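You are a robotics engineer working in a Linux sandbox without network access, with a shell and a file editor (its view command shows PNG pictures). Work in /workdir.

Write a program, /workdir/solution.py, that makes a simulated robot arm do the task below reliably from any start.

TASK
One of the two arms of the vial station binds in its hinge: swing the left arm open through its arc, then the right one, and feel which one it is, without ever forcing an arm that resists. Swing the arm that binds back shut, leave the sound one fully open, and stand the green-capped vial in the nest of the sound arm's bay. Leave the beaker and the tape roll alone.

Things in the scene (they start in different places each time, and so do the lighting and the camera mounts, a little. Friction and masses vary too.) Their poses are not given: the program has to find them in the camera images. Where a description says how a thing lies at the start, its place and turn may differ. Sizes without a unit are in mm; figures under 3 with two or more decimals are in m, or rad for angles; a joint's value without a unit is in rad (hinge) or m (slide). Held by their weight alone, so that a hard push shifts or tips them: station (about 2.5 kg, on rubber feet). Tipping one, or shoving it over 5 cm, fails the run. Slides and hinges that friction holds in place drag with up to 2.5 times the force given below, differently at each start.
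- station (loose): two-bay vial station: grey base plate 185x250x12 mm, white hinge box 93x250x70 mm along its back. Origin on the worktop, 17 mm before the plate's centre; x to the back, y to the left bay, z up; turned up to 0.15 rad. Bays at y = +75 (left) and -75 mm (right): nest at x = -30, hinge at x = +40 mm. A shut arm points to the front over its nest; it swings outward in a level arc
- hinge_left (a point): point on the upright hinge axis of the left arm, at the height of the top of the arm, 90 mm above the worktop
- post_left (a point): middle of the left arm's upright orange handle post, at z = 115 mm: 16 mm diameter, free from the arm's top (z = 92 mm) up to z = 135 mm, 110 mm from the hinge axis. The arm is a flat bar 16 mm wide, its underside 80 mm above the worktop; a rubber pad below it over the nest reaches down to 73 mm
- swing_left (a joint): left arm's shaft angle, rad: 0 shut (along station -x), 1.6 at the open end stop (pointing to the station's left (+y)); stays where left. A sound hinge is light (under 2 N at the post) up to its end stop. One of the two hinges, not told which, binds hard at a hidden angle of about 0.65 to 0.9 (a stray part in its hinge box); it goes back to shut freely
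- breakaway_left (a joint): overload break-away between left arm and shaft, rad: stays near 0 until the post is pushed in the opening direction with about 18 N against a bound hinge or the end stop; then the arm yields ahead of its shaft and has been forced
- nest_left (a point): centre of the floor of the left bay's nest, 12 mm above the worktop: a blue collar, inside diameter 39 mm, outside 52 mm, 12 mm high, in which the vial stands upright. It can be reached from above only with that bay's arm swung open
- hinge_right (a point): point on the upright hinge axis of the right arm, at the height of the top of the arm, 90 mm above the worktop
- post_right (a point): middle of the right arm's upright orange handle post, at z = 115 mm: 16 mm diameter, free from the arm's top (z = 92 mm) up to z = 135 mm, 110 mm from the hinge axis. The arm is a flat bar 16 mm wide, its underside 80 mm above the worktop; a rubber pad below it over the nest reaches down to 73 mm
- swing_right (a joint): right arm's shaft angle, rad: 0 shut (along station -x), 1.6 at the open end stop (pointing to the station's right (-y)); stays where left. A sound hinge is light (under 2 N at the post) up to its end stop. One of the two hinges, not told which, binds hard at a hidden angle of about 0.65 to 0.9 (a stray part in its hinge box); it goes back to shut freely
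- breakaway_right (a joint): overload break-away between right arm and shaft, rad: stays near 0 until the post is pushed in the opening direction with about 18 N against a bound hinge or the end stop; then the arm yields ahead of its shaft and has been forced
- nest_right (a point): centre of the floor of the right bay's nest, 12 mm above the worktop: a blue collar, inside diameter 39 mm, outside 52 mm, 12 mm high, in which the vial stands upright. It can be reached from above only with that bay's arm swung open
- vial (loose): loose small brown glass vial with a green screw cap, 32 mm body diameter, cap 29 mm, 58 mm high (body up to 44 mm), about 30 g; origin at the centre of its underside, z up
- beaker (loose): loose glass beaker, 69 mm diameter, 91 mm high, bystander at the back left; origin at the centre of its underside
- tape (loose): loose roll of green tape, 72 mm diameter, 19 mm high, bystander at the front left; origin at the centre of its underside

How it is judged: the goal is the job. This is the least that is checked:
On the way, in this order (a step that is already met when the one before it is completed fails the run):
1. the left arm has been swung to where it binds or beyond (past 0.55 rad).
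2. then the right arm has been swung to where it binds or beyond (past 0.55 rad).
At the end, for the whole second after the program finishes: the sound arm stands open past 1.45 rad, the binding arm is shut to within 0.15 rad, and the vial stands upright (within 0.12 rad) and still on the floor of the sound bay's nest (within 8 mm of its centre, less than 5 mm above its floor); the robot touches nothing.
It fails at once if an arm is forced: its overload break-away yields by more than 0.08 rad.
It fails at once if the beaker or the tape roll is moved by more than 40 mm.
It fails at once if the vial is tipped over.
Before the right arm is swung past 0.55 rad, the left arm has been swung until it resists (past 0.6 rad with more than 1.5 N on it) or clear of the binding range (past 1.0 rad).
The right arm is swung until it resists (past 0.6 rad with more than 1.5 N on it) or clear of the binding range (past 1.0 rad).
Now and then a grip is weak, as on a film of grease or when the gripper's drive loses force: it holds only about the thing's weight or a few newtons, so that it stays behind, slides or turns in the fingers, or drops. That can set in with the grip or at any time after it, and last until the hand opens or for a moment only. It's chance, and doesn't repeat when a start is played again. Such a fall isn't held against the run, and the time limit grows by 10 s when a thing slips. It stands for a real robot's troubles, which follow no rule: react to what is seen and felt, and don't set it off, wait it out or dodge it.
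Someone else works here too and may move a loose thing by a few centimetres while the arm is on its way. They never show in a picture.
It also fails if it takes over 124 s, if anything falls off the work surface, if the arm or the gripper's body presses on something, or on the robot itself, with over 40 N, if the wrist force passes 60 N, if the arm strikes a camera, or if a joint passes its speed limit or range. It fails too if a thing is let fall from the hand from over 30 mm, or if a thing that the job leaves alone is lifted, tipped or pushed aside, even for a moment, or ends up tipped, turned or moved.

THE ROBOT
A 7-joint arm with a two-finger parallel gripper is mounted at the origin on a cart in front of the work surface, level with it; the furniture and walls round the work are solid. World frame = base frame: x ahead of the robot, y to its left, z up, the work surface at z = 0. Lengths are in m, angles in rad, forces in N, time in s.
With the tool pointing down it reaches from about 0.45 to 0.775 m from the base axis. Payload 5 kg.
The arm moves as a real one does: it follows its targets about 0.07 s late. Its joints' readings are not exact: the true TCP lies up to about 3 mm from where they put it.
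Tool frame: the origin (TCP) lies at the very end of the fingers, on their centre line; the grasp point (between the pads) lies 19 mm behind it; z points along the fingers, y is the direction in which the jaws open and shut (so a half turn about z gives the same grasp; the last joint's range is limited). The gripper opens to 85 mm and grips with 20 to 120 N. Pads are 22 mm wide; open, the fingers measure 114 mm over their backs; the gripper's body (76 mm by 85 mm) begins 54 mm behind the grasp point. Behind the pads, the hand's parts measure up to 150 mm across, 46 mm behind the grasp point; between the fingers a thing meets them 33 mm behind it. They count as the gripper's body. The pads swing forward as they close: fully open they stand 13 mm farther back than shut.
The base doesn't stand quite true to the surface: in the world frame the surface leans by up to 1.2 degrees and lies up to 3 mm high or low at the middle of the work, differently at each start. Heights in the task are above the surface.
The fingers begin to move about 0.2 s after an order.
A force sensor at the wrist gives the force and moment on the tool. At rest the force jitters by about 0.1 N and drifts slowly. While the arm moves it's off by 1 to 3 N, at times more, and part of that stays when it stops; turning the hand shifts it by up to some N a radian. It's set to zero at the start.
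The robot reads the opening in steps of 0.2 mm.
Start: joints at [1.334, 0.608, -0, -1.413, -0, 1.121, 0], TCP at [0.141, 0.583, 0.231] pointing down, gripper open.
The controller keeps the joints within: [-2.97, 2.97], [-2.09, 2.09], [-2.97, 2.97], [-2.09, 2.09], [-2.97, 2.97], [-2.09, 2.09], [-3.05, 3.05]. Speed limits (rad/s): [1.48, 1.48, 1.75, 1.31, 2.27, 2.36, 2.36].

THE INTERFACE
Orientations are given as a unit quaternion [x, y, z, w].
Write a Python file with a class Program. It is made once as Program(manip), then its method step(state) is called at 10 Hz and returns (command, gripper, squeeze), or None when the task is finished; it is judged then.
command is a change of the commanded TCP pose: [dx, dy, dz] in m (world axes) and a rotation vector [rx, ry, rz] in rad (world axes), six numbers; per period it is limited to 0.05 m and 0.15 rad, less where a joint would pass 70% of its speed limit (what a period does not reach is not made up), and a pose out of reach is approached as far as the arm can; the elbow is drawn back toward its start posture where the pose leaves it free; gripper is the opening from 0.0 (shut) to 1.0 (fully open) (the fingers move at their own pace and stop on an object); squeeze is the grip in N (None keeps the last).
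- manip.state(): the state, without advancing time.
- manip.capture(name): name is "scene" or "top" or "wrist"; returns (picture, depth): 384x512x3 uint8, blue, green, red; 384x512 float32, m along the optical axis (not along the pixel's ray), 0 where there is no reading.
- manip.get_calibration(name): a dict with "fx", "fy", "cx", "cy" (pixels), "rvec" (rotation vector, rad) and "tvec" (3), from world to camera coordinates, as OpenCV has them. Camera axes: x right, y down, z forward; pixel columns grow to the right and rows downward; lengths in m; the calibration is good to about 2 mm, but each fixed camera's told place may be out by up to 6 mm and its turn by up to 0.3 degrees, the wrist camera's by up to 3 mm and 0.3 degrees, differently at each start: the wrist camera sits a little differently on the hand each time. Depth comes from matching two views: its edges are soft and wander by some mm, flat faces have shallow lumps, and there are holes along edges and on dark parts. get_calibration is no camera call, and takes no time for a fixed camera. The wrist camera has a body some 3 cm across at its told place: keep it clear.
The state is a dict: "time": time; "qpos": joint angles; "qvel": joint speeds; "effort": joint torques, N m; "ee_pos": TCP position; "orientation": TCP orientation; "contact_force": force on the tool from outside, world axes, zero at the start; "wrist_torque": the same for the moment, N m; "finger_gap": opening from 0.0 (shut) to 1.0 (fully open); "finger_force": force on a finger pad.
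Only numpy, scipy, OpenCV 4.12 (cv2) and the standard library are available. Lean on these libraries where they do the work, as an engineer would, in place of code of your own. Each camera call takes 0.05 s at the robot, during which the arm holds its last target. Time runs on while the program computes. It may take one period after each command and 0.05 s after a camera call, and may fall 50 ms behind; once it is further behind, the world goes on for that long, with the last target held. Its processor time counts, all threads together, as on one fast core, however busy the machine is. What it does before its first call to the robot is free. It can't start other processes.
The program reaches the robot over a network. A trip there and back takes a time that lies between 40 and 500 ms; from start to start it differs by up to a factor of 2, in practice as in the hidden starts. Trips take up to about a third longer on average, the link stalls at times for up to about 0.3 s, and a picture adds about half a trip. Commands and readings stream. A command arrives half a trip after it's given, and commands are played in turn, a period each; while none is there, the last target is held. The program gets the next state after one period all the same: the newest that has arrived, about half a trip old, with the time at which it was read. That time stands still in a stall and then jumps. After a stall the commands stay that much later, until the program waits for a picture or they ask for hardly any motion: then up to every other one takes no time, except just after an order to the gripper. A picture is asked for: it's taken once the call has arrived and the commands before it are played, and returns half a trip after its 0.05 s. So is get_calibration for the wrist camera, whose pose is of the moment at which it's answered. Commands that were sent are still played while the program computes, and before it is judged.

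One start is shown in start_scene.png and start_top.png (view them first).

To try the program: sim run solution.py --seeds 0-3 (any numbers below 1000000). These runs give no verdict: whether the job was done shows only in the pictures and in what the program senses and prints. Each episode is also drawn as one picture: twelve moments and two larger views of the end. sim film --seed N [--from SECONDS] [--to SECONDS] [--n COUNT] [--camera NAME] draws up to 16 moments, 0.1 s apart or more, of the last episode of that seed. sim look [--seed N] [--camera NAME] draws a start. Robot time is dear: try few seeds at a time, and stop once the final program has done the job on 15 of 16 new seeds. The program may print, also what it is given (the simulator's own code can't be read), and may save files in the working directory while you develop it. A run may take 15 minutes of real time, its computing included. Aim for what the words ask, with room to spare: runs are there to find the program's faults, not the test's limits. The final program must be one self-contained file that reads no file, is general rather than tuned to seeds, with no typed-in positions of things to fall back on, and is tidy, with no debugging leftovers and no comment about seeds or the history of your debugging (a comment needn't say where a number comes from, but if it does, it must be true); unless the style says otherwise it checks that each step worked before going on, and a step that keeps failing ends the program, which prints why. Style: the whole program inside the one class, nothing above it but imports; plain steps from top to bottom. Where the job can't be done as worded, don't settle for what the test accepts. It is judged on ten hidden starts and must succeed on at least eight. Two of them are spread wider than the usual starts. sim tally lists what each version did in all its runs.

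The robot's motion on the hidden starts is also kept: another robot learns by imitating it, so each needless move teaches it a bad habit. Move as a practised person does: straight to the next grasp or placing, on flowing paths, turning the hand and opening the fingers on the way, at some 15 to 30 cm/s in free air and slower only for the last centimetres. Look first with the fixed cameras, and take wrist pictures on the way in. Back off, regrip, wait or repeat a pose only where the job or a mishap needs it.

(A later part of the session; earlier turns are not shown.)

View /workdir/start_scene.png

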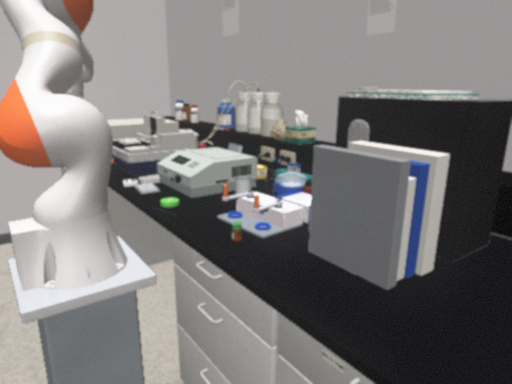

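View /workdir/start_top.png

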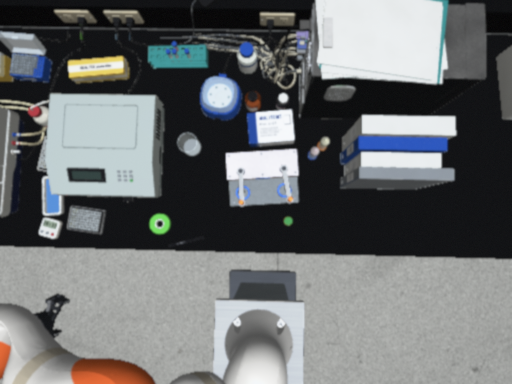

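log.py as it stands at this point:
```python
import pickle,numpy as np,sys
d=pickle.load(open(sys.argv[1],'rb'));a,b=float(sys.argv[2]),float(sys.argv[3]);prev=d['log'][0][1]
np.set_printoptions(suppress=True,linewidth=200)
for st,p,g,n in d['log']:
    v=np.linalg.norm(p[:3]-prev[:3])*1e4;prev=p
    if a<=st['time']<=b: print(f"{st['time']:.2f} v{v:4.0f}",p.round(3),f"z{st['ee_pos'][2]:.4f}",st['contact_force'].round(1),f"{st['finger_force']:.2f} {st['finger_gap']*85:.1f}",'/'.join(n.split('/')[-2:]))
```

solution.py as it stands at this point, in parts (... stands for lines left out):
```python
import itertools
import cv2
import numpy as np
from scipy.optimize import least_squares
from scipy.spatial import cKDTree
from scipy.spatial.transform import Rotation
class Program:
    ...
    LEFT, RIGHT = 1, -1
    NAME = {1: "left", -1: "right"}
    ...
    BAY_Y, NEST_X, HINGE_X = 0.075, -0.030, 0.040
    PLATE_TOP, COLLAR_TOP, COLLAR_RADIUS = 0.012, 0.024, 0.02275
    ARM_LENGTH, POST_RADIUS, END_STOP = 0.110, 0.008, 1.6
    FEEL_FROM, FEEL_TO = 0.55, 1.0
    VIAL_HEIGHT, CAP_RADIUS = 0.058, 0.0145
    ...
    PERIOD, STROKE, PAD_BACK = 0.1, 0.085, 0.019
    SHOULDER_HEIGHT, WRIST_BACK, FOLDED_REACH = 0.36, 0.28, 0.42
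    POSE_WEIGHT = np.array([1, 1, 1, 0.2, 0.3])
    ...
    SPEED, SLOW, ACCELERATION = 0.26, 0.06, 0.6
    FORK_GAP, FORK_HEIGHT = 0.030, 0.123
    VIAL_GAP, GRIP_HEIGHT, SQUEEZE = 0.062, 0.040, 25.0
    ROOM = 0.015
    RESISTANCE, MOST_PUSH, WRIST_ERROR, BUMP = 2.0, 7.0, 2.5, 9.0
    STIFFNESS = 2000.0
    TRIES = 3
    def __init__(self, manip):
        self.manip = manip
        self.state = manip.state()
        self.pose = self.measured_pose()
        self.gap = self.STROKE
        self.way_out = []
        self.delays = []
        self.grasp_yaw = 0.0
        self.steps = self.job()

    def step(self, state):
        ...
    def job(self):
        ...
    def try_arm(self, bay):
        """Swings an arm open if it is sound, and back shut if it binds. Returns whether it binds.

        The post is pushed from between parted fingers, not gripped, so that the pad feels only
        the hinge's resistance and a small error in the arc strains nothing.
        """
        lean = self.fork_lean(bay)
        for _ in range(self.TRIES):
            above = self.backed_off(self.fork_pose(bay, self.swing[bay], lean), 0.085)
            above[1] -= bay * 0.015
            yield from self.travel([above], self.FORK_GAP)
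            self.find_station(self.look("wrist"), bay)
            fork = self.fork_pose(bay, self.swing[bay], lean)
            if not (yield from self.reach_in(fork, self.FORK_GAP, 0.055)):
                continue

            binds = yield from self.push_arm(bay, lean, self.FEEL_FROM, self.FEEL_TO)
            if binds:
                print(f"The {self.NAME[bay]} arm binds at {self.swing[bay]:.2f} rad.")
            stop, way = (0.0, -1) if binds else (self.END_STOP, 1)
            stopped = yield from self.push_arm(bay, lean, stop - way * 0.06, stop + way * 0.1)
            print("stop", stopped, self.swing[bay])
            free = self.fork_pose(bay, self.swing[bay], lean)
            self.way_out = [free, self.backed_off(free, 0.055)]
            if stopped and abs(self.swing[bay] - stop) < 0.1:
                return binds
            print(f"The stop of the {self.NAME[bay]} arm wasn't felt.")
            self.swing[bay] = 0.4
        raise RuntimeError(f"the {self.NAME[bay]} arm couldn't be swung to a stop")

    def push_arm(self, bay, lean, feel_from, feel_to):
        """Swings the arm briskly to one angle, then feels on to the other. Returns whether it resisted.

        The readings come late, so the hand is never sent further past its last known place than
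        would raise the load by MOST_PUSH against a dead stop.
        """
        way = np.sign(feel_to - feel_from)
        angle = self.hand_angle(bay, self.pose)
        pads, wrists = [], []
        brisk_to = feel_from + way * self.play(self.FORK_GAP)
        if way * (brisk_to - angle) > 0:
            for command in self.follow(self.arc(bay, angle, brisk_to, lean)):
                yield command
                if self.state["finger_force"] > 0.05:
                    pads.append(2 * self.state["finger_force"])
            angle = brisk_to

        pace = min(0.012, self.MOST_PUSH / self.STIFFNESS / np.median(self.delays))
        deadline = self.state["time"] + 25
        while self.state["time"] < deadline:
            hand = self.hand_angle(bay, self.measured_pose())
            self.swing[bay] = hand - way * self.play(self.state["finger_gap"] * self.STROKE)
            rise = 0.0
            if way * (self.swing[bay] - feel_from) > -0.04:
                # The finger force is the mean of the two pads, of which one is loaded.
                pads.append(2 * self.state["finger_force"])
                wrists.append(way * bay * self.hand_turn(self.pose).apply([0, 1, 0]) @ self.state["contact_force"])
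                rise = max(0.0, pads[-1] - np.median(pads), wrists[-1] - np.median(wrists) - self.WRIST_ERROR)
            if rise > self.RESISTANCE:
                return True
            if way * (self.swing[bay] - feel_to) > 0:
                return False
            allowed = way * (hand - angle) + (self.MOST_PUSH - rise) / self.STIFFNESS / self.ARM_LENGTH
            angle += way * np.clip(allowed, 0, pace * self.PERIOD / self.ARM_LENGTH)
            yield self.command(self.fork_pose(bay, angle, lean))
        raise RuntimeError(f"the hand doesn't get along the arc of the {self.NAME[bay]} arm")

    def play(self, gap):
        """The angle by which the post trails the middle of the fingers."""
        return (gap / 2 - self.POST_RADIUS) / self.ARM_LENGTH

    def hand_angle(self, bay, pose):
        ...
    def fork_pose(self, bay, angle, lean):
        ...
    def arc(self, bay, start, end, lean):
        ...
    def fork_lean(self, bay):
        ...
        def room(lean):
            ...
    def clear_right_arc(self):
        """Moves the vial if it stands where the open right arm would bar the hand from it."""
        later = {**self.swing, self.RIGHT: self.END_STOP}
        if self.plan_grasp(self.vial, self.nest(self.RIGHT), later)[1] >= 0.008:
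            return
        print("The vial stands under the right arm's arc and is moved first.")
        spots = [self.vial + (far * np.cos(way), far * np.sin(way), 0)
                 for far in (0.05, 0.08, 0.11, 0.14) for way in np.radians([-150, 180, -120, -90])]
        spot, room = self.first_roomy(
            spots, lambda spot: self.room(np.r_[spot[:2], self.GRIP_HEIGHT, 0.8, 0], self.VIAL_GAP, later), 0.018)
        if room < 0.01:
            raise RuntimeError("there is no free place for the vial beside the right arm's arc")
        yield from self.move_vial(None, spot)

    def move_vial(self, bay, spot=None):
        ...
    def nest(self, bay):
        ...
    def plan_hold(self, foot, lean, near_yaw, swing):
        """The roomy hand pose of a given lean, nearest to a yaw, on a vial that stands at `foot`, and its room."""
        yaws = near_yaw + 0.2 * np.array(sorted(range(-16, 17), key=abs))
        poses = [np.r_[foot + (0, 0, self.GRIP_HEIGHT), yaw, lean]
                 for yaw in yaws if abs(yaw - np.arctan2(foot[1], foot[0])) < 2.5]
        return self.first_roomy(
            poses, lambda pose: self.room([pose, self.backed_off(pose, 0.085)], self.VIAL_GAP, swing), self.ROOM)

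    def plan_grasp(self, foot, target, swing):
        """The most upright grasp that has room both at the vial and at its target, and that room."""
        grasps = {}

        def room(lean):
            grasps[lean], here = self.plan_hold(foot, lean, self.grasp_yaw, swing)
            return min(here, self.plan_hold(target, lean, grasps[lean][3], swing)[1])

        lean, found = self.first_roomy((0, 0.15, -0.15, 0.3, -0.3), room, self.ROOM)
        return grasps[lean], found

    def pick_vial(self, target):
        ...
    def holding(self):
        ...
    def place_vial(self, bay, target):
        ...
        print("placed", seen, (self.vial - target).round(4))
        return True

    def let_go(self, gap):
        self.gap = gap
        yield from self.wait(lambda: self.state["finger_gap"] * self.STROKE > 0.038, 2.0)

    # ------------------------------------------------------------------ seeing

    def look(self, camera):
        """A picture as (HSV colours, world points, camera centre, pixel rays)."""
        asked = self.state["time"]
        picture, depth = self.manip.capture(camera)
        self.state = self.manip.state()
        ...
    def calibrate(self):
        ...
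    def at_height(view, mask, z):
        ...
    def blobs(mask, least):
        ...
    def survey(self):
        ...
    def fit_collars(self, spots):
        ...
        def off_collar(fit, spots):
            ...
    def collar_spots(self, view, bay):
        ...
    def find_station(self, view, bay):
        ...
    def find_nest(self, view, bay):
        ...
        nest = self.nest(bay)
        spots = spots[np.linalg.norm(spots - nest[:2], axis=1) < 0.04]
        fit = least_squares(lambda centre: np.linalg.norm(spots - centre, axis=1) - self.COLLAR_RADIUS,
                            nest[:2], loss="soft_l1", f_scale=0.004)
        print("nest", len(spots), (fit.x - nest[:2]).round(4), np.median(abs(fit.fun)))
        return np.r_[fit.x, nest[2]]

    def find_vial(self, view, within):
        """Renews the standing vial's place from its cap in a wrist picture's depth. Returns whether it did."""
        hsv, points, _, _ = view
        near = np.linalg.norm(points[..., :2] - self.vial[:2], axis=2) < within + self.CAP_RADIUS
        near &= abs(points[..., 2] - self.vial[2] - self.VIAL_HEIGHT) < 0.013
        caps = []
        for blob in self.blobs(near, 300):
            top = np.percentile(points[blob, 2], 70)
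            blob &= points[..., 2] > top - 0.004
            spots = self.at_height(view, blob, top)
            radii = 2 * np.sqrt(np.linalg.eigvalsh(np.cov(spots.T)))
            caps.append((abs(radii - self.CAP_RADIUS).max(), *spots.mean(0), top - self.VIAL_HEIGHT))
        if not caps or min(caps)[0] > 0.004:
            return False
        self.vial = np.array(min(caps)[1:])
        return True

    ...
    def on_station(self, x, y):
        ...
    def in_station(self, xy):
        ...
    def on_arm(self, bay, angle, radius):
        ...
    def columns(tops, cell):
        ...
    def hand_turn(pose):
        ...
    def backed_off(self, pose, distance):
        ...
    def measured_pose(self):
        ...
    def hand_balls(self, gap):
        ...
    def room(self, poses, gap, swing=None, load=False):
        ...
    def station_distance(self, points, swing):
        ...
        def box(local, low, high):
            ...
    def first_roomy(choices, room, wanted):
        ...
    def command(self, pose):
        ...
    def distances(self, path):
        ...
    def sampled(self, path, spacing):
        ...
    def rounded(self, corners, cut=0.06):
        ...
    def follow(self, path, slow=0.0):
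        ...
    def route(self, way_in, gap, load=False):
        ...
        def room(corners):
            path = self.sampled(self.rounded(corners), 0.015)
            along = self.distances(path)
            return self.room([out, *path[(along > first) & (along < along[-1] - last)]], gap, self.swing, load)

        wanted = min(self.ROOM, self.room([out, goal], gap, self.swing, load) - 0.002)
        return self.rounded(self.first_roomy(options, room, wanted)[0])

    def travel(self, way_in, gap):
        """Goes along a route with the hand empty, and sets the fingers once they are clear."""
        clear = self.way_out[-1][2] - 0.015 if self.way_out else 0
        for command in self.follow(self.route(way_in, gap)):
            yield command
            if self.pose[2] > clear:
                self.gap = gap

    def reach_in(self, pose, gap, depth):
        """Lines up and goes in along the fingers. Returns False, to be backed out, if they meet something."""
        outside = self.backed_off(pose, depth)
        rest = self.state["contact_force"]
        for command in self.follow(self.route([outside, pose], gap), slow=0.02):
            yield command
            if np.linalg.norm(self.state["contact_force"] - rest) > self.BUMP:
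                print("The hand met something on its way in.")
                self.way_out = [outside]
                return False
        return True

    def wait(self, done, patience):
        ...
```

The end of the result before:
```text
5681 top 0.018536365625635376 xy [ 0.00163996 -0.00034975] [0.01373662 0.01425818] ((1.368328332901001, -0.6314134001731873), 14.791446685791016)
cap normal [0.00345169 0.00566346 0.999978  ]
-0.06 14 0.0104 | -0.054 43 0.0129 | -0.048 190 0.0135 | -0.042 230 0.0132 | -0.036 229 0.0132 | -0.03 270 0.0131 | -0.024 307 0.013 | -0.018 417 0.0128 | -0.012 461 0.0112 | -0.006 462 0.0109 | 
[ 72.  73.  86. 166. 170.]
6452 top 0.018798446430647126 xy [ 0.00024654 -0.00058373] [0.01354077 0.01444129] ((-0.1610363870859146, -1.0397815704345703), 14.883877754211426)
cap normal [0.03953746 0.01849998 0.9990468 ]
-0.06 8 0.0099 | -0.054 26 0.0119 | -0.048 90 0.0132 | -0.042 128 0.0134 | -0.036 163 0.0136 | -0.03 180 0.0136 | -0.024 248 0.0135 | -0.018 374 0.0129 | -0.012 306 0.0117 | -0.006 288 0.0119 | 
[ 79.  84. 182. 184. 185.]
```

```bash
cd /workdir; cat > ed.py <<'E'
s=open('solution.py').read()
def rep(a,b):
    global s
    assert s.count(a)==1,(s.count(a),a); s=s.replace(a,b)
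def between(a,b,new):
    global s
    i=s.index(a);j=s.index(b,i);s=s[:i]+new+s[j:]
rep('            print("stop", stopped, self.swing[bay])\n','')
rep('stop - way * 0.06','stop - way * 0.055')
between('        way = np.sign(feel_to','    def play(','''        way = np.sign(feel_to - feel_from)
        start = self.hand_angle(bay, self.pose)
        angle = free_to = feel_from + way * self.play(self.FORK_GAP)
        pads, wrists = [], []

        def feel():
            """The hand's angle, and how far the load on the post has risen above its usual drag."""
            hand = self.hand_angle(bay, self.measured_pose())
            self.swing[bay] = hand - way * self.play(self.state["finger_gap"] * self.STROKE)
            if way * (hand - start) < 0.2:
                return hand, 0.0
            # The finger force is the mean over both pads, of which only one is loaded.
            pads.append(2 * self.state["finger_force"])
            wrists.append(way * bay * self.hand_turn(self.pose).apply([0, 1, 0]) @ self.state["contact_force"])
            return hand, max(0.0, pads[-1] - np.median(pads), wrists[-1] - np.median(wrists) - self.WRIST_ERROR)

        for command in self.follow(self.arc(bay, start, free_to, lean)):
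            yield command
            if feel()[1] > self.BUMP:
                raise RuntimeError(f"the {self.NAME[bay]} arm resists where it should swing freely")

        pace = min(0.012, self.MOST_PUSH / self.STIFFNESS / np.median(self.delays))
        deadline = self.state["time"] + 25
        while self.state["time"] < deadline:
            hand, rise = feel()
            if rise > self.RESISTANCE and way * (self.swing[bay] - feel_from) > -0.04:
                return True
            if way * (self.swing[bay] - feel_to) > 0:
                return False
            known = max(way * (hand - angle), way * (free_to - angle))
            allowed = known + (self.MOST_PUSH - rise) / self.STIFFNESS / self.ARM_LENGTH
            angle += way * np.clip(allowed, 0, pace * self.PERIOD / self.ARM_LENGTH)
            yield self.command(self.fork_pose(bay, angle, lean))
        raise RuntimeError(f"the hand doesn't get along the arc of the {self.NAME[bay]} arm")

''')
between('    def plan_grasp(','    # ------------------------------------------------------------------ seeing','''    def plan_grasp(self, target, near_yaw, swing):
        """The most upright grasp of the vial that has room both there and at its target, and that room."""
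        grasps = {}

        def room(lean):
            grasps[lean], here = self.plan_hold(self.vial, lean, near_yaw, swing)
            return min(here, self.plan_hold(target, lean, grasps[lean][3], swing)[1])

        lean, found = self.first_roomy((0, 0.15, -0.15, 0.3, -0.3), room, self.ROOM)
        return grasps[lean], found

    def pick_vial(self, target):
        """Looks at the vial from just above it and grips it. Returns whether it is held."""
        grasp, _ = self.plan_grasp(target, self.pose[3] / 2, self.swing)
        yield from self.travel(self.backed_off(grasp, 0.085), self.VIAL_GAP)
        if not self.find_vial(self.look("wrist")):
            raise RuntimeError("the vial can't be seen standing")
        grasp, room = self.plan_grasp(target, grasp[3], self.swing)
        print("grasp", grasp.round(3), room)
        if room < 0.002:
            raise RuntimeError("there is no room for the hand at the vial")
        if not (yield from self.reach_in(grasp, self.VIAL_GAP)):
            return False
        self.gap = 0.0
        yield from self.wait(lambda: self.gripping() or self.opening() < 0.025, 1.2 + np.median(self.delays))
        if self.gripping():
            return True
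        print("The grip on the vial is weak or has missed.")
        yield from self.let_go(self.VIAL_GAP)
        return False

    def opening(self):
        return self.state["finger_gap"] * self.STROKE

    def gripping(self):
        return 0.025 < self.opening() < 0.036 and self.state["finger_force"] > self.SQUEEZE / 2

    def place_vial(self, bay, target):
        """Carries the vial to the target, stands it there and checks it. Returns whether it is there."""
        hold, _ = self.plan_hold(target, self.pose[4], self.pose[3], self.swing)
        self.way_out = [self.backed_off(self.pose, 0.035), self.backed_off(self.pose, 0.06)]
        if not (yield from self.carry(self.route([self.backed_off(hold, 0.07)], 0.032, load=True))):
            return False

        for _ in range(self.TRIES):
            view = self.look("wrist")
            if bay:
                target = self.find_nest(view, bay)
            hold = self.hold_for(view, target)
            if hold is None:
                break
            print("hold", hold.round(4), (hold[:3] - target).round(4))
            above = self.pose
            rim, lined_up = (hold + (0, 0, height, 0, 0) for height in (0.017, 0.04))
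            if not (yield from self.carry(self.rounded([above, lined_up, rim]))):
                return False
            if (yield from self.lower(hold)):
                break
            print("The vial met something on its way down.")
            if not (yield from self.carry(self.rounded([self.pose, lined_up, above]))):
                return False
        else:
            raise RuntimeError("the vial doesn't go down into its place")
        if hold is None:
            raise RuntimeError("the vial can't be seen between the fingers")

        yield from self.let_go(0.05)
        yield from self.follow(np.array([self.pose, self.backed_off(self.pose, 0.08)]))
        self.vial = target
        if not self.find_vial(self.look("wrist")):
            return False
        print("placed", (self.vial - target).round(4))
        return np.linalg.norm(self.vial[:2] - target[:2]) < 0.007 and abs(self.vial[2] - target[2]) < 0.005

    def carry(self, path):
        """Follows a path with the vial. Returns False if the fingers lose it."""
        for command in self.follow(path):
            yield command
            if self.opening() < 0.025:
                print("The vial has slipped from the fingers.")
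                return False
            self.vial = np.r_[self.measured_pose()[:2], self.floor]
        return True

    def lower(self, hold):
        """Feels its way straight down to `hold`. Returns False if the vial is stopped well short of it."""
        loads = []
        deadline = self.state["time"] + 6
        while self.pose[2] > hold[2] and self.state["time"] < deadline:
            height = self.measured_pose()[2]
            loads.append(self.state["contact_force"][2])
            if loads[-1] - np.median(loads) > 5:
                return height - hold[2] < 0.006
            lead = 0.006 if height - hold[2] > 0.009 else 0.01
            step = np.clip(self.pose[2] - min(height, hold[2] + 0.017) + lead, 0, 0.002)
            yield self.command(np.r_[hold[:2], max(hold[2], self.pose[2] - step), hold[3:]])
        return self.pose[2] <= hold[2]

    def let_go(self, gap):
        self.gap = gap
        yield from self.wait(lambda: self.opening() > 0.038, 3.0)
        if self.opening() < 0.038:
            raise RuntimeError("the fingers don't open")

''')
rep('self.plan_grasp(self.vial, self.nest(self.RIGHT), later)','self.plan_grasp(self.nest(self.RIGHT), 0.8, later)')
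rep('self.state["finger_gap"] * self.STROKE)\n            if way','self.opening())\n            if way')
rep("        self.grasp_yaw = 0.0\n","")
rep('self.travel([above], self','self.travel(above, self')
rep('self.FORK_GAP, 0.055)','self.FORK_GAP)')
rep('def reach_in(self, pose, gap, depth)','def reach_in(self, pose, gap)')
rep('self.backed_off(pose, depth)','self.backed_off(pose, 0.055)')
rep('def travel(self, way_in, gap)','def travel(self, goal, gap)')
rep('self.route(way_in, gap))','self.route([goal], gap))')
rep('def find_vial(self, view, within)','def find_vial(self, view)')
rep('< within + self.CAP_RADIUS','< 0.15')
rep('''    def find_vial(''','''    def hold_for(self, view, target):
        """The hand pose that stands the held vial on the target, as it is seen to sit in the fingers."""
        hsv, points, _, _ = view
        seen_from = self.measured_pose()
        close = np.linalg.norm(points - seen_from[:3], axis=2) < 0.065
        green = cv2.inRange(hsv, (45, 25, 60), (85, 255, 255))[close] > 0
        heading = Rotation.from_rotvec([0, 0, seen_from[3]])
        local = heading.inv().apply(points[close] - seen_from[:3])
        if green.sum() < 500:
            return None
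        below = np.percentile(local[green, 2], 70) - local[:, 2]
        wall = local[(abs(local[:, 1]) < 0.005) & (below > 0.02) & (below < 0.046)]
        tilt = np.arctan(np.polyfit(wall[:, 2], wall[:, 0], 1)[0]) if len(wall) > 100 else 0.0
        print("tilt", round(tilt, 3))
        if abs(tilt) < 0.05:
            tilt = 0.0
        cap = Rotation.from_rotvec([0, -tilt, 0]).apply(local[green])
        top = np.percentile(cap[:, 2], 70)
        middle = np.percentile(cap[cap[:, 2] > top - 0.002, :2], (2, 98), axis=0).mean(0)
        foot = heading.apply(np.r_[middle, top - self.VIAL_HEIGHT])
        return np.r_[target - foot, seen_from[3], seen_from[4] - tilt]

    def find_vial(''')
open('solution.py','w').write(s)
E
python3 ed.py; cat solution.py dbg.txt > t.py; sim run t.py --seeds 10-17
```

```text
seed 10: ran (42.18 s, 0.11 s of it while the program computed)
  peaks (forces smoothed over 0.04 s; joint_speed as a share of its limit): {'wrist_N': 35.28, 'joint_speed': 0.5}
  printed:
    slow step 0.58 at 0.0
    The right arm binds at 0.80 rad.
    grasp [ 0.442 -0.164  0.04  -0.095  0.   ] 0.018999999999999996
    slow step 0.17 at 34.1
    nest 2296 [0.0005 0.003 ] 0.0018069661336966615
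    tilt 0.003
    hold [ 4.768e-01  1.909e-01  5.400e-02 -9.450e-02  2.000e-04] [-0.0002 -0.0008  0.0399]
    placed [0.0007 0.0006 0.003 ]
    Done: the right arm binds and is shut, the vial is in the left nest.
    end 40.4 /workdir/data/r16772407.pkl station [0.497 0.111] -0.12 {1: np.float64(1.6026453950657236), -1: np.float64(0.016064313659502998)} vial [0.478 0.192 0.017]
seed 11: ran (45.88 s, 0.22 s of it while the program computed)
  peaks (forces smoothed over 0.04 s; joint_speed as a share of its limit): {'wrist_N': 9.05, 'joint_speed': 0.52}
  printed:
    slow step 0.6 at 0.0
    The right arm binds at 0.77 rad.
    slow step 0.16 at 33.0
    grasp [ 0.388 -0.371  0.037 -0.138  0.   ] 0.018999999999999996
    slow step 0.38 at 37.4
    nest 2309 [0.001  0.0045] 0.0018195708751513745
    tilt -0.01
    hold [ 0.4684  0.0472  0.0469 -0.1378 -0.    ] [0.0004 0.0013 0.0398]
    placed [0.0004 0.0005 0.0018]
    Done: the right arm binds and is shut, the vial is in the left nest.
    slow step 0.31 at 43.8
    end 43.8 /workdir/data/r16782820.pkl station [ 0.485 -0.037] -0.157 {1: np.float64(1.5759522885689883), -1: np.float64(-0.03309541327719291)} vial [0.468 0.046 0.009]
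seed 12: ran (41.55 s, 0.15 s of it while the program computed)
  peaks (forces smoothed over 0.04 s; joint_speed as a share of its limit): {'wrist_N': 10.73, 'joint_speed': 0.5}
  printed:
    slow step 0.71 at 0.0
    The right arm binds at 0.75 rad.
    grasp [ 0.422 -0.312  0.044 -0.106  0.   ] 0.018999999999999996
    slow step 0.42 at 32.0
    nest 2317 [0.0007 0.0034] 0.0018368486236099643
    tilt -0.067
    hold [ 0.5316  0.2429  0.0527 -0.1062  0.0676] [-0.0002  0.0009  0.0399]
    placed [-0.0012  0.0004  0.0019]
    Done: the right arm binds and is shut, the vial is in the left nest.
    end 39.5 /workdir/data/r16769415.pkl station [0.552 0.161] -0.115 {1: np.float64(1.5481020400430732), -1: np.float64(-0.010256523464350645)} vial [0.531 0.242 0.015]
seed 13: ran (52.81 s, 0.19 s of it while the program computed)
  peaks (forces smoothed over 0.04 s; joint_speed as a share of its limit): {'wrist_N': 7.92, 'joint_speed': 0.52}; upsets: ['vial was moved 32 mm at 10.7 s']
  printed:
    slow step 0.55 at 0.0
    The left arm binds at 0.72 rad.
    The stop of the right arm wasn't felt.
    grasp [ 0.453 -0.179  0.04   0.806  0.   ] 0.018579178104603095
    nest 2322 [ 0.0007 -0.    ] 0.0017835594658121862
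    tilt -0.026
    hold [ 0.49   -0.0438  0.0538  0.2066  0.    ] [0.001  0.0021 0.0391]
    placed [ 0.0015 -0.0003  0.0009]
    Done: the left arm binds and is shut, the vial is in the right nest.
    slow step 0.15 at 50.9
    end 50.9 /workdir/data/r16797590.pkl station [0.525 0.026] -0.089 {1: np.float64(0.006167208393421601), -1: np.float64(1.6167509234810018)} vial [ 0.49  -0.046  0.016]
seed 14: ran (86.59 s, 0.09 s of it while the program computed)
  peaks (forces smoothed over 0.04 s; joint_speed as a share of its limit): {'wrist_N': 7.15, 'joint_speed': 0.52}
  printed:
    slow step 0.4 at 0.0
    The stop of the right arm wasn't felt.
    The stop of the right arm wasn't felt.
    The stop of the right arm wasn't felt.
    Stopped: the right arm couldn't be swung to a stop
    end 84.7 /workdir/data/r16959100.pkl station [0.57  0.004] 0.092 {1: np.float64(1.5706779555228172), -1: 0.4} vial [ 0.546 -0.186  0.   ]
seed 15: ran (67.29 s, 0.1 s of it while the program computed)
  peaks (forces smoothed over 0.04 s; joint_speed as a share of its limit): {'wrist_N': 18.68, 'joint_speed': 0.52}
  printed:
    slow step 0.36 at 0.0
    The stop of the right arm wasn't felt.
    The right arm binds at 0.81 rad.
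    grasp [ 0.437 -0.206  0.037 -0.106  0.   ] 0.018999999999999996
    nest 2135 [-0.0021  0.0037] 0.001788209211674871
    tilt -0.032
    hold [ 0.4889  0.0854  0.0563 -0.1054  0.    ] [-0.0008 -0.0018  0.0433]
    placed [ 0.0002 -0.0002  0.0026]
    Done: the right arm binds and is shut, the vial is in the left nest.
    end 65.1 /workdir/data/r16942231.pkl station [0.509 0.004] -0.171 {1: np.float64(1.5689437296345268), -1: np.float64(0.04892035223237576)} vial [0.49  0.087 0.016]
seed 16: ran (43.06 s, 0.1 s of it while the program computed)
  peaks (forces smoothed over 0.04 s; joint_speed as a share of its limit): {'wrist_N': 29.29, 'joint_speed': 0.5}; upsets: ['vial was moved 20 mm at 20.8 s']
  printed:
    slow step 0.46 at 0.0
    slow step 0.15 at 3.7
    The right arm binds at 0.78 rad.
    grasp [ 0.538 -0.18   0.045 -0.083  0.   ] 0.018999999999999996
    slow step 0.3 at 34.7
    nest 2162 [-0.      0.0033] 0.0017698272966402036
    tilt -0.065
    hold [ 0.537   0.158   0.054  -0.0829  0.0648] [-0.0014  0.0001  0.0396]
    placed [-0.0012  0.0009  0.0027]
    Done: the right arm binds and is shut, the vial is in the left nest.
    end 41.1 /workdir/data/r16899044.pkl station [0.563 0.078] -0.065 {1: np.float64(1.5817906165918687), -1: np.float64(-0.01750669300153279)} vial [0.537 0.159 0.017]
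seed 17: stopped at 44.07 s: the arm or the gripper's body pressed on something with over 40 N (gripper body/arm wrist3 on breakaway_left_c0) (44.07 s, 0.23 s of it while the program computed)
  peaks (forces smoothed over 0.04 s; joint_speed as a share of its limit): {'wrist_N': 55.4, 'joint_speed': 0.53}
  printed:
    slow step 0.7 at 0.0
    slow step 0.19 at 3.7
    The right arm binds at 0.76 rad.
    slow step 0.25 at 31.6
    grasp [ 0.516 -0.274  0.038 -2.866  0.3  ] 0.00856816858395917
    slow step 0.35 at 33.7
    slow step 0.23 at 37.9
    nest 1636 [-0.0025  0.0031] 0.00188422175597046
    tilt -1.016
    hold [ 0.4806  0.1227  0.0688 -0.0662  1.3157] [-0.0072 -0.0002  0.0527]
seed 10 drawn, picture: /workdir/pics/film_20_10.png
seed 11 drawn, picture: /workdir/pics/film_20_11.png
seed 12 drawn, picture: /workdir/pics/film_20_12.png
seed 13 drawn, picture: /workdir/pics/film_20_13.png
seed 14 drawn, picture: /workdir/pics/film_20_14.png
seed 15 drawn, picture: /workdir/pics/film_20_15.png
seed 16 drawn, picture: /workdir/pics/film_20_16.png
seed 17 drawn, picture: /workdir/pics/film_20_17.png
8 run
```

```bash
cd /workdir; cat > pk.py <<'E'
import pickle,numpy as np,sys
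for f in sys.argv[1:]:
    d=pickle.load(open(f,'rb'));print(f)
    L=d['log'];F=np.array([np.linalg.norm(l[0]['contact_force']) for l in L])
    for i in np.where(F>11)[0]: st,p,g,n=L[i];print('  ',round(st['time'],1),p.round(3),st['ee_pos'].round(4),st['contact_force'].round(1),round(st['finger_force'],1),round(st['finger_gap']*85,1),n)
E
python3 pk.py data/r16772407.pkl data/r16899044.pkl data/r16942231.pkl; python3 log.py data/r16959100.pkl 17 37 | awk 'NR%4==0'; python3 - <<'E'
import pickle,numpy as np,cv2
A=[]
for f in ('r16959100','r16942231','r16797590'):
    d=pickle.load(open(f'data/{f}.pkl','rb'));A.append(np.hstack([cv2.cvtColor(p['hsv'],cv2.COLOR_HSV2BGR) for p in d['pics'][1:4]]))
cv2.imwrite('a.png',np.vstack(A))
E
```

View /workdir/a.png

View /workdir/pics/film_20_17.png

```text
data/r16772407.pkl
   39.3 [ 0.477  0.191  0.054 -0.094  0.   ] [0.4771 0.191  0.0358] [-3.7 -1.7 35.8] 28.7 30.5 move_vial/place_vial/let_go/wait
   39.4 [ 0.477  0.191  0.054 -0.094  0.   ] [0.4774 0.1911 0.0358] [-3.2 -1.6 35.4] 28.7 30.5 move_vial/place_vial/let_go/wait
data/r16899044.pkl
   30.6 [ 0.489  0.013  0.128 -0.119  0.   ] [0.4897 0.0166 0.1088] [ -2.6 -11.    0.6] 5.7 30.0 move_vial/pick_vial/travel
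   30.9 [ 0.489  0.01   0.149 -0.083  0.   ] [0.4898 0.0178 0.1087] [ -3.6 -10.4   1.6] 5.6 30.0 move_vial/pick_vial/travel
   40.1 [ 0.537  0.158  0.054 -0.083  0.065] [0.5361 0.1582 0.0358] [-5.  -0.9 29.4] 27.5 30.4 move_vial/place_vial/let_go/wait
   40.2 [ 0.537  0.158  0.054 -0.083  0.065] [0.5362 0.1582 0.0358] [-4.2 -0.2 28.4] 27.4 30.4 move_vial/place_vial/let_go/wait
data/r16942231.pkl
   55.2 [ 0.426 -0.063  0.16  -0.122  0.   ] [ 0.4276 -0.0542  0.1059] [ -1.8 -10.9   2.7] 5.1 30.0 move_vial/pick_vial/travel
   64.3 [ 0.489  0.085  0.056 -0.105  0.   ] [0.4892 0.0853 0.0377] [-0.  -1.6 11.4] 15.5 30.7 move_vial/place_vial/let_go/wait
17.30 v  70 [ 0.548  0.178  0.121 -1.1    0.   ] z0.1024 [-1.   0.6 -0. ] 0.37 30.0 try_arm/push_arm
17.71 v  70 [ 0.585  0.189  0.121 -1.45   0.   ] z0.1024 [-1.3  0.5  0.4] 0.38 30.0 try_arm/push_arm
18.07 v   5 [ 0.592  0.19   0.121 -1.51   0.   ] z0.1024 [-1.1  0.3  0.2] 0.49 30.0 try_arm/push_arm
18.52 v   5 [ 0.594  0.19   0.121 -1.529  0.   ] z0.1024 [-0.  -0.1  0.3] 0.32 30.0 try_arm/push_arm
18.93 v   5 [ 0.595  0.19   0.121 -1.546  0.   ] z0.1024 [-0.3 -0.2 -0.1] 0.31 30.0 try_arm/push_arm
19.27 v  39 [ 0.591  0.19   0.122 -1.502  0.   ] z0.1023 [-5.8 -1.   2.2] 3.05 30.0 try_arm/travel
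19.73 v 131 [ 0.584  0.181  0.171 -1.41   0.   ] z0.1023 [-6.2 -1.5  2.6] 3.19 30.0 try_arm/travel
20.11 v 169 [ 0.565  0.123  0.184 -1.055  0.   ] z0.1110 [-0.9  0.5 -1.6] 0.00 30.0 try_arm/travel
20.52 v 169 [ 0.545  0.059  0.192 -0.662  0.   ] z0.1588 [0.4 1.  0.6] 0.00 30.0 try_arm/travel
20.93 v 169 [ 0.524 -0.005  0.199 -0.269  0.   ] z0.1675 [ 0.5  0.4 -0.7] 0.00 30.0 try_arm/travel
21.29 v  97 [ 0.507 -0.058  0.206  0.062  0.   ] z0.1744 [-0.4  0.8 -0.4] 0.00 30.0 try_arm/travel
22.48 v  45 [ 0.508 -0.071  0.205  0.156  0.   ] z0.1874 [-0.   0.5 -0.1] 0.00 30.0 try_arm/reach_in
22.88 v 134 [ 0.527 -0.109  0.193  0.51   0.   ] z0.1871 [-0.5  0.9 -0.1] 0.00 30.0 try_arm/reach_in
23.28 v  95 [ 0.548 -0.149  0.178  0.887  0.   ] z0.1787 [-0.2  0.5  0.2] 0.00 30.0 try_arm/reach_in
23.61 v  59 [ 0.551 -0.155  0.138  0.945  0.   ] z0.1671 [ 0.8 -0.4 -0.8] 0.00 30.0 try_arm/reach_in
24.08 v  14 [ 0.55  -0.155  0.123  0.932  0.   ] z0.1277 [ 0.9  0.2 -1.8] 0.00 30.0 try_arm/push_arm
24.48 v  40 [ 0.534 -0.14   0.123  0.736  0.   ] z0.1069 [-0.1  0.5 -0.8] 0.00 30.0 try_arm/push_arm
24.84 v   5 [ 0.534 -0.14   0.123  0.736  0.   ] z0.1043 [ 0.2 -0.2 -0.4] 0.00 30.0 try_arm/push_arm
25.29 v   5 [ 0.535 -0.142  0.123  0.753  0.   ] z0.1043 [ 0.1  0.1 -0.2] 0.00 30.0 try_arm/push_arm
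25.67 v   5 [ 0.537 -0.143  0.123  0.77   0.   ] z0.1043 [-0.3  0.2 -0.2] 0.00 30.0 try_arm/push_arm
26.07 v   5 [ 0.538 -0.144  0.123  0.787  0.   ] z0.1043 [-0.2  0.1 -0.2] 0.00 30.0 try_arm/push_arm
26.43 v   5 [ 0.539 -0.146  0.123  0.803  0.   ] z0.1043 [ 0.   0.2 -0.2] 0.00 30.0 try_arm/push_arm
26.88 v   5 [ 0.541 -0.147  0.123  0.82   0.   ] z0.1043 [-0.4 -0.1 -0.1] 0.00 30.0 try_arm/push_arm
27.24 v   5 [ 0.542 -0.148  0.123  0.837  0.   ] z0.1043 [ 0.   0.  -0.2] 0.00 30.0 try_arm/push_arm
27.68 v   5 [ 0.543 -0.149  0.123  0.854  0.   ] z0.1043 [-0.2  0.3  0.1] 0.00 30.0 try_arm/push_arm
28.07 v   5 [ 0.545 -0.15   0.123  0.871  0.   ] z0.1043 [-0.  -0.  -0.2] 0.00 30.0 try_arm/push_arm
28.46 v   5 [ 0.546 -0.152  0.123  0.887  0.   ] z0.1043 [-0.3  0.1 -0.1] 0.00 30.0 try_arm/push_arm
28.83 v   5 [ 0.548 -0.153  0.123  0.904  0.   ] z0.1043 [ 0.1  0.1 -0.2] 0.00 30.0 try_arm/push_arm
29.24 v   5 [ 0.549 -0.154  0.123  0.921  0.   ] z0.1043 [-0.  -0.   0.1] 0.00 30.0 try_arm/push_arm
29.65 v   5 [ 0.551 -0.155  0.123  0.938  0.   ] z0.1043 [-0.2  0.3 -0. ] 0.00 30.0 try_arm/push_arm
30.08 v   5 [ 0.552 -0.156  0.123  0.953  0.   ] z0.1043 [-0.2  0.3 -0.2] 0.00 30.0 try_arm/push_arm
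30.48 v   5 [ 0.554 -0.157  0.123  0.97   0.   ] z0.1043 [-0.1  0.1  0. ] 0.00 30.0 try_arm/push_arm
30.87 v   5 [ 0.555 -0.158  0.123  0.987  0.   ] z0.1043 [-0.2  0.2 -0. ] 0.00 30.0 try_arm/push_arm
31.29 v   5 [ 0.557 -0.159  0.123  1.004  0.   ] z0.1043 [-0.2  0.2 -0.1] 0.00 30.0 try_arm/push_arm
31.66 v   5 [ 0.558 -0.16   0.123  1.021  0.   ] z0.1043 [-0.2  0.3 -0. ] 0.00 30.0 try_arm/push_arm
32.08 v   5 [ 0.56  -0.161  0.123  1.036  0.   ] z0.1043 [-0.1  0.2 -0.1] 0.00 30.0 try_arm/push_arm
32.48 v   5 [ 0.561 -0.162  0.123  1.053  0.   ] z0.1043 [-0.3  0.4 -0.2] 0.00 30.0 try_arm/push_arm
32.79 v   5 [ 0.563 -0.163  0.123  1.068  0.   ] z0.1043 [-0.2  0.1 -0.4] 0.00 30.0 try_arm/push_arm
33.27 v   5 [ 0.564 -0.164  0.123  1.085  0.   ] z0.1043 [ 0.   0.1 -0.2] 0.00 30.0 try_arm/push_arm
33.63 v   4 [ 0.566 -0.164  0.123  1.101  0.   ] z0.1043 [-0.1  0.1 -0.3] 0.00 30.0 try_arm/push_arm
34.02 v   5 [ 0.568 -0.165  0.123  1.117  0.   ] z0.1043 [-0.   0.   0.2] 0.00 30.0 try_arm/push_arm
34.41 v   5 [ 0.569 -0.166  0.123  1.134  0.   ] z0.1043 [ 0.3 -0.   0.1] 0.00 30.0 try_arm/push_arm
34.87 v   5 [ 0.571 -0.167  0.123  1.151  0.   ] z0.1043 [ 0.   0.1 -0. ] 0.00 30.0 try_arm/push_arm
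35.26 v   5 [ 0.573 -0.168  0.123  1.167  0.   ] z0.1043 [-0.   0.1 -0.2] 0.00 30.0 try_arm/push_arm
35.61 v   3 [ 0.574 -0.168  0.123  1.183  0.   ] z0.1043 [-0.2  0.1 -0. ] 0.00 30.0 try_arm/push_arm
36.09 v   5 [ 0.576 -0.169  0.123  1.199  0.   ] z0.1043 [-0.2  0.1  0. ] 0.00 30.0 try_arm/push_arm
36.48 v  70 [ 0.588 -0.173  0.123  1.318  0.   ] z0.1043 [-0.3  0.4 -0. ] 0.00 30.0 try_arm/push_arm
36.86 v  70 [ 0.626 -0.176  0.123  1.668  0.   ] z0.1043 [-0.4  0.2 -0.1] 0.00 30.0 try_arm/push_arm
```

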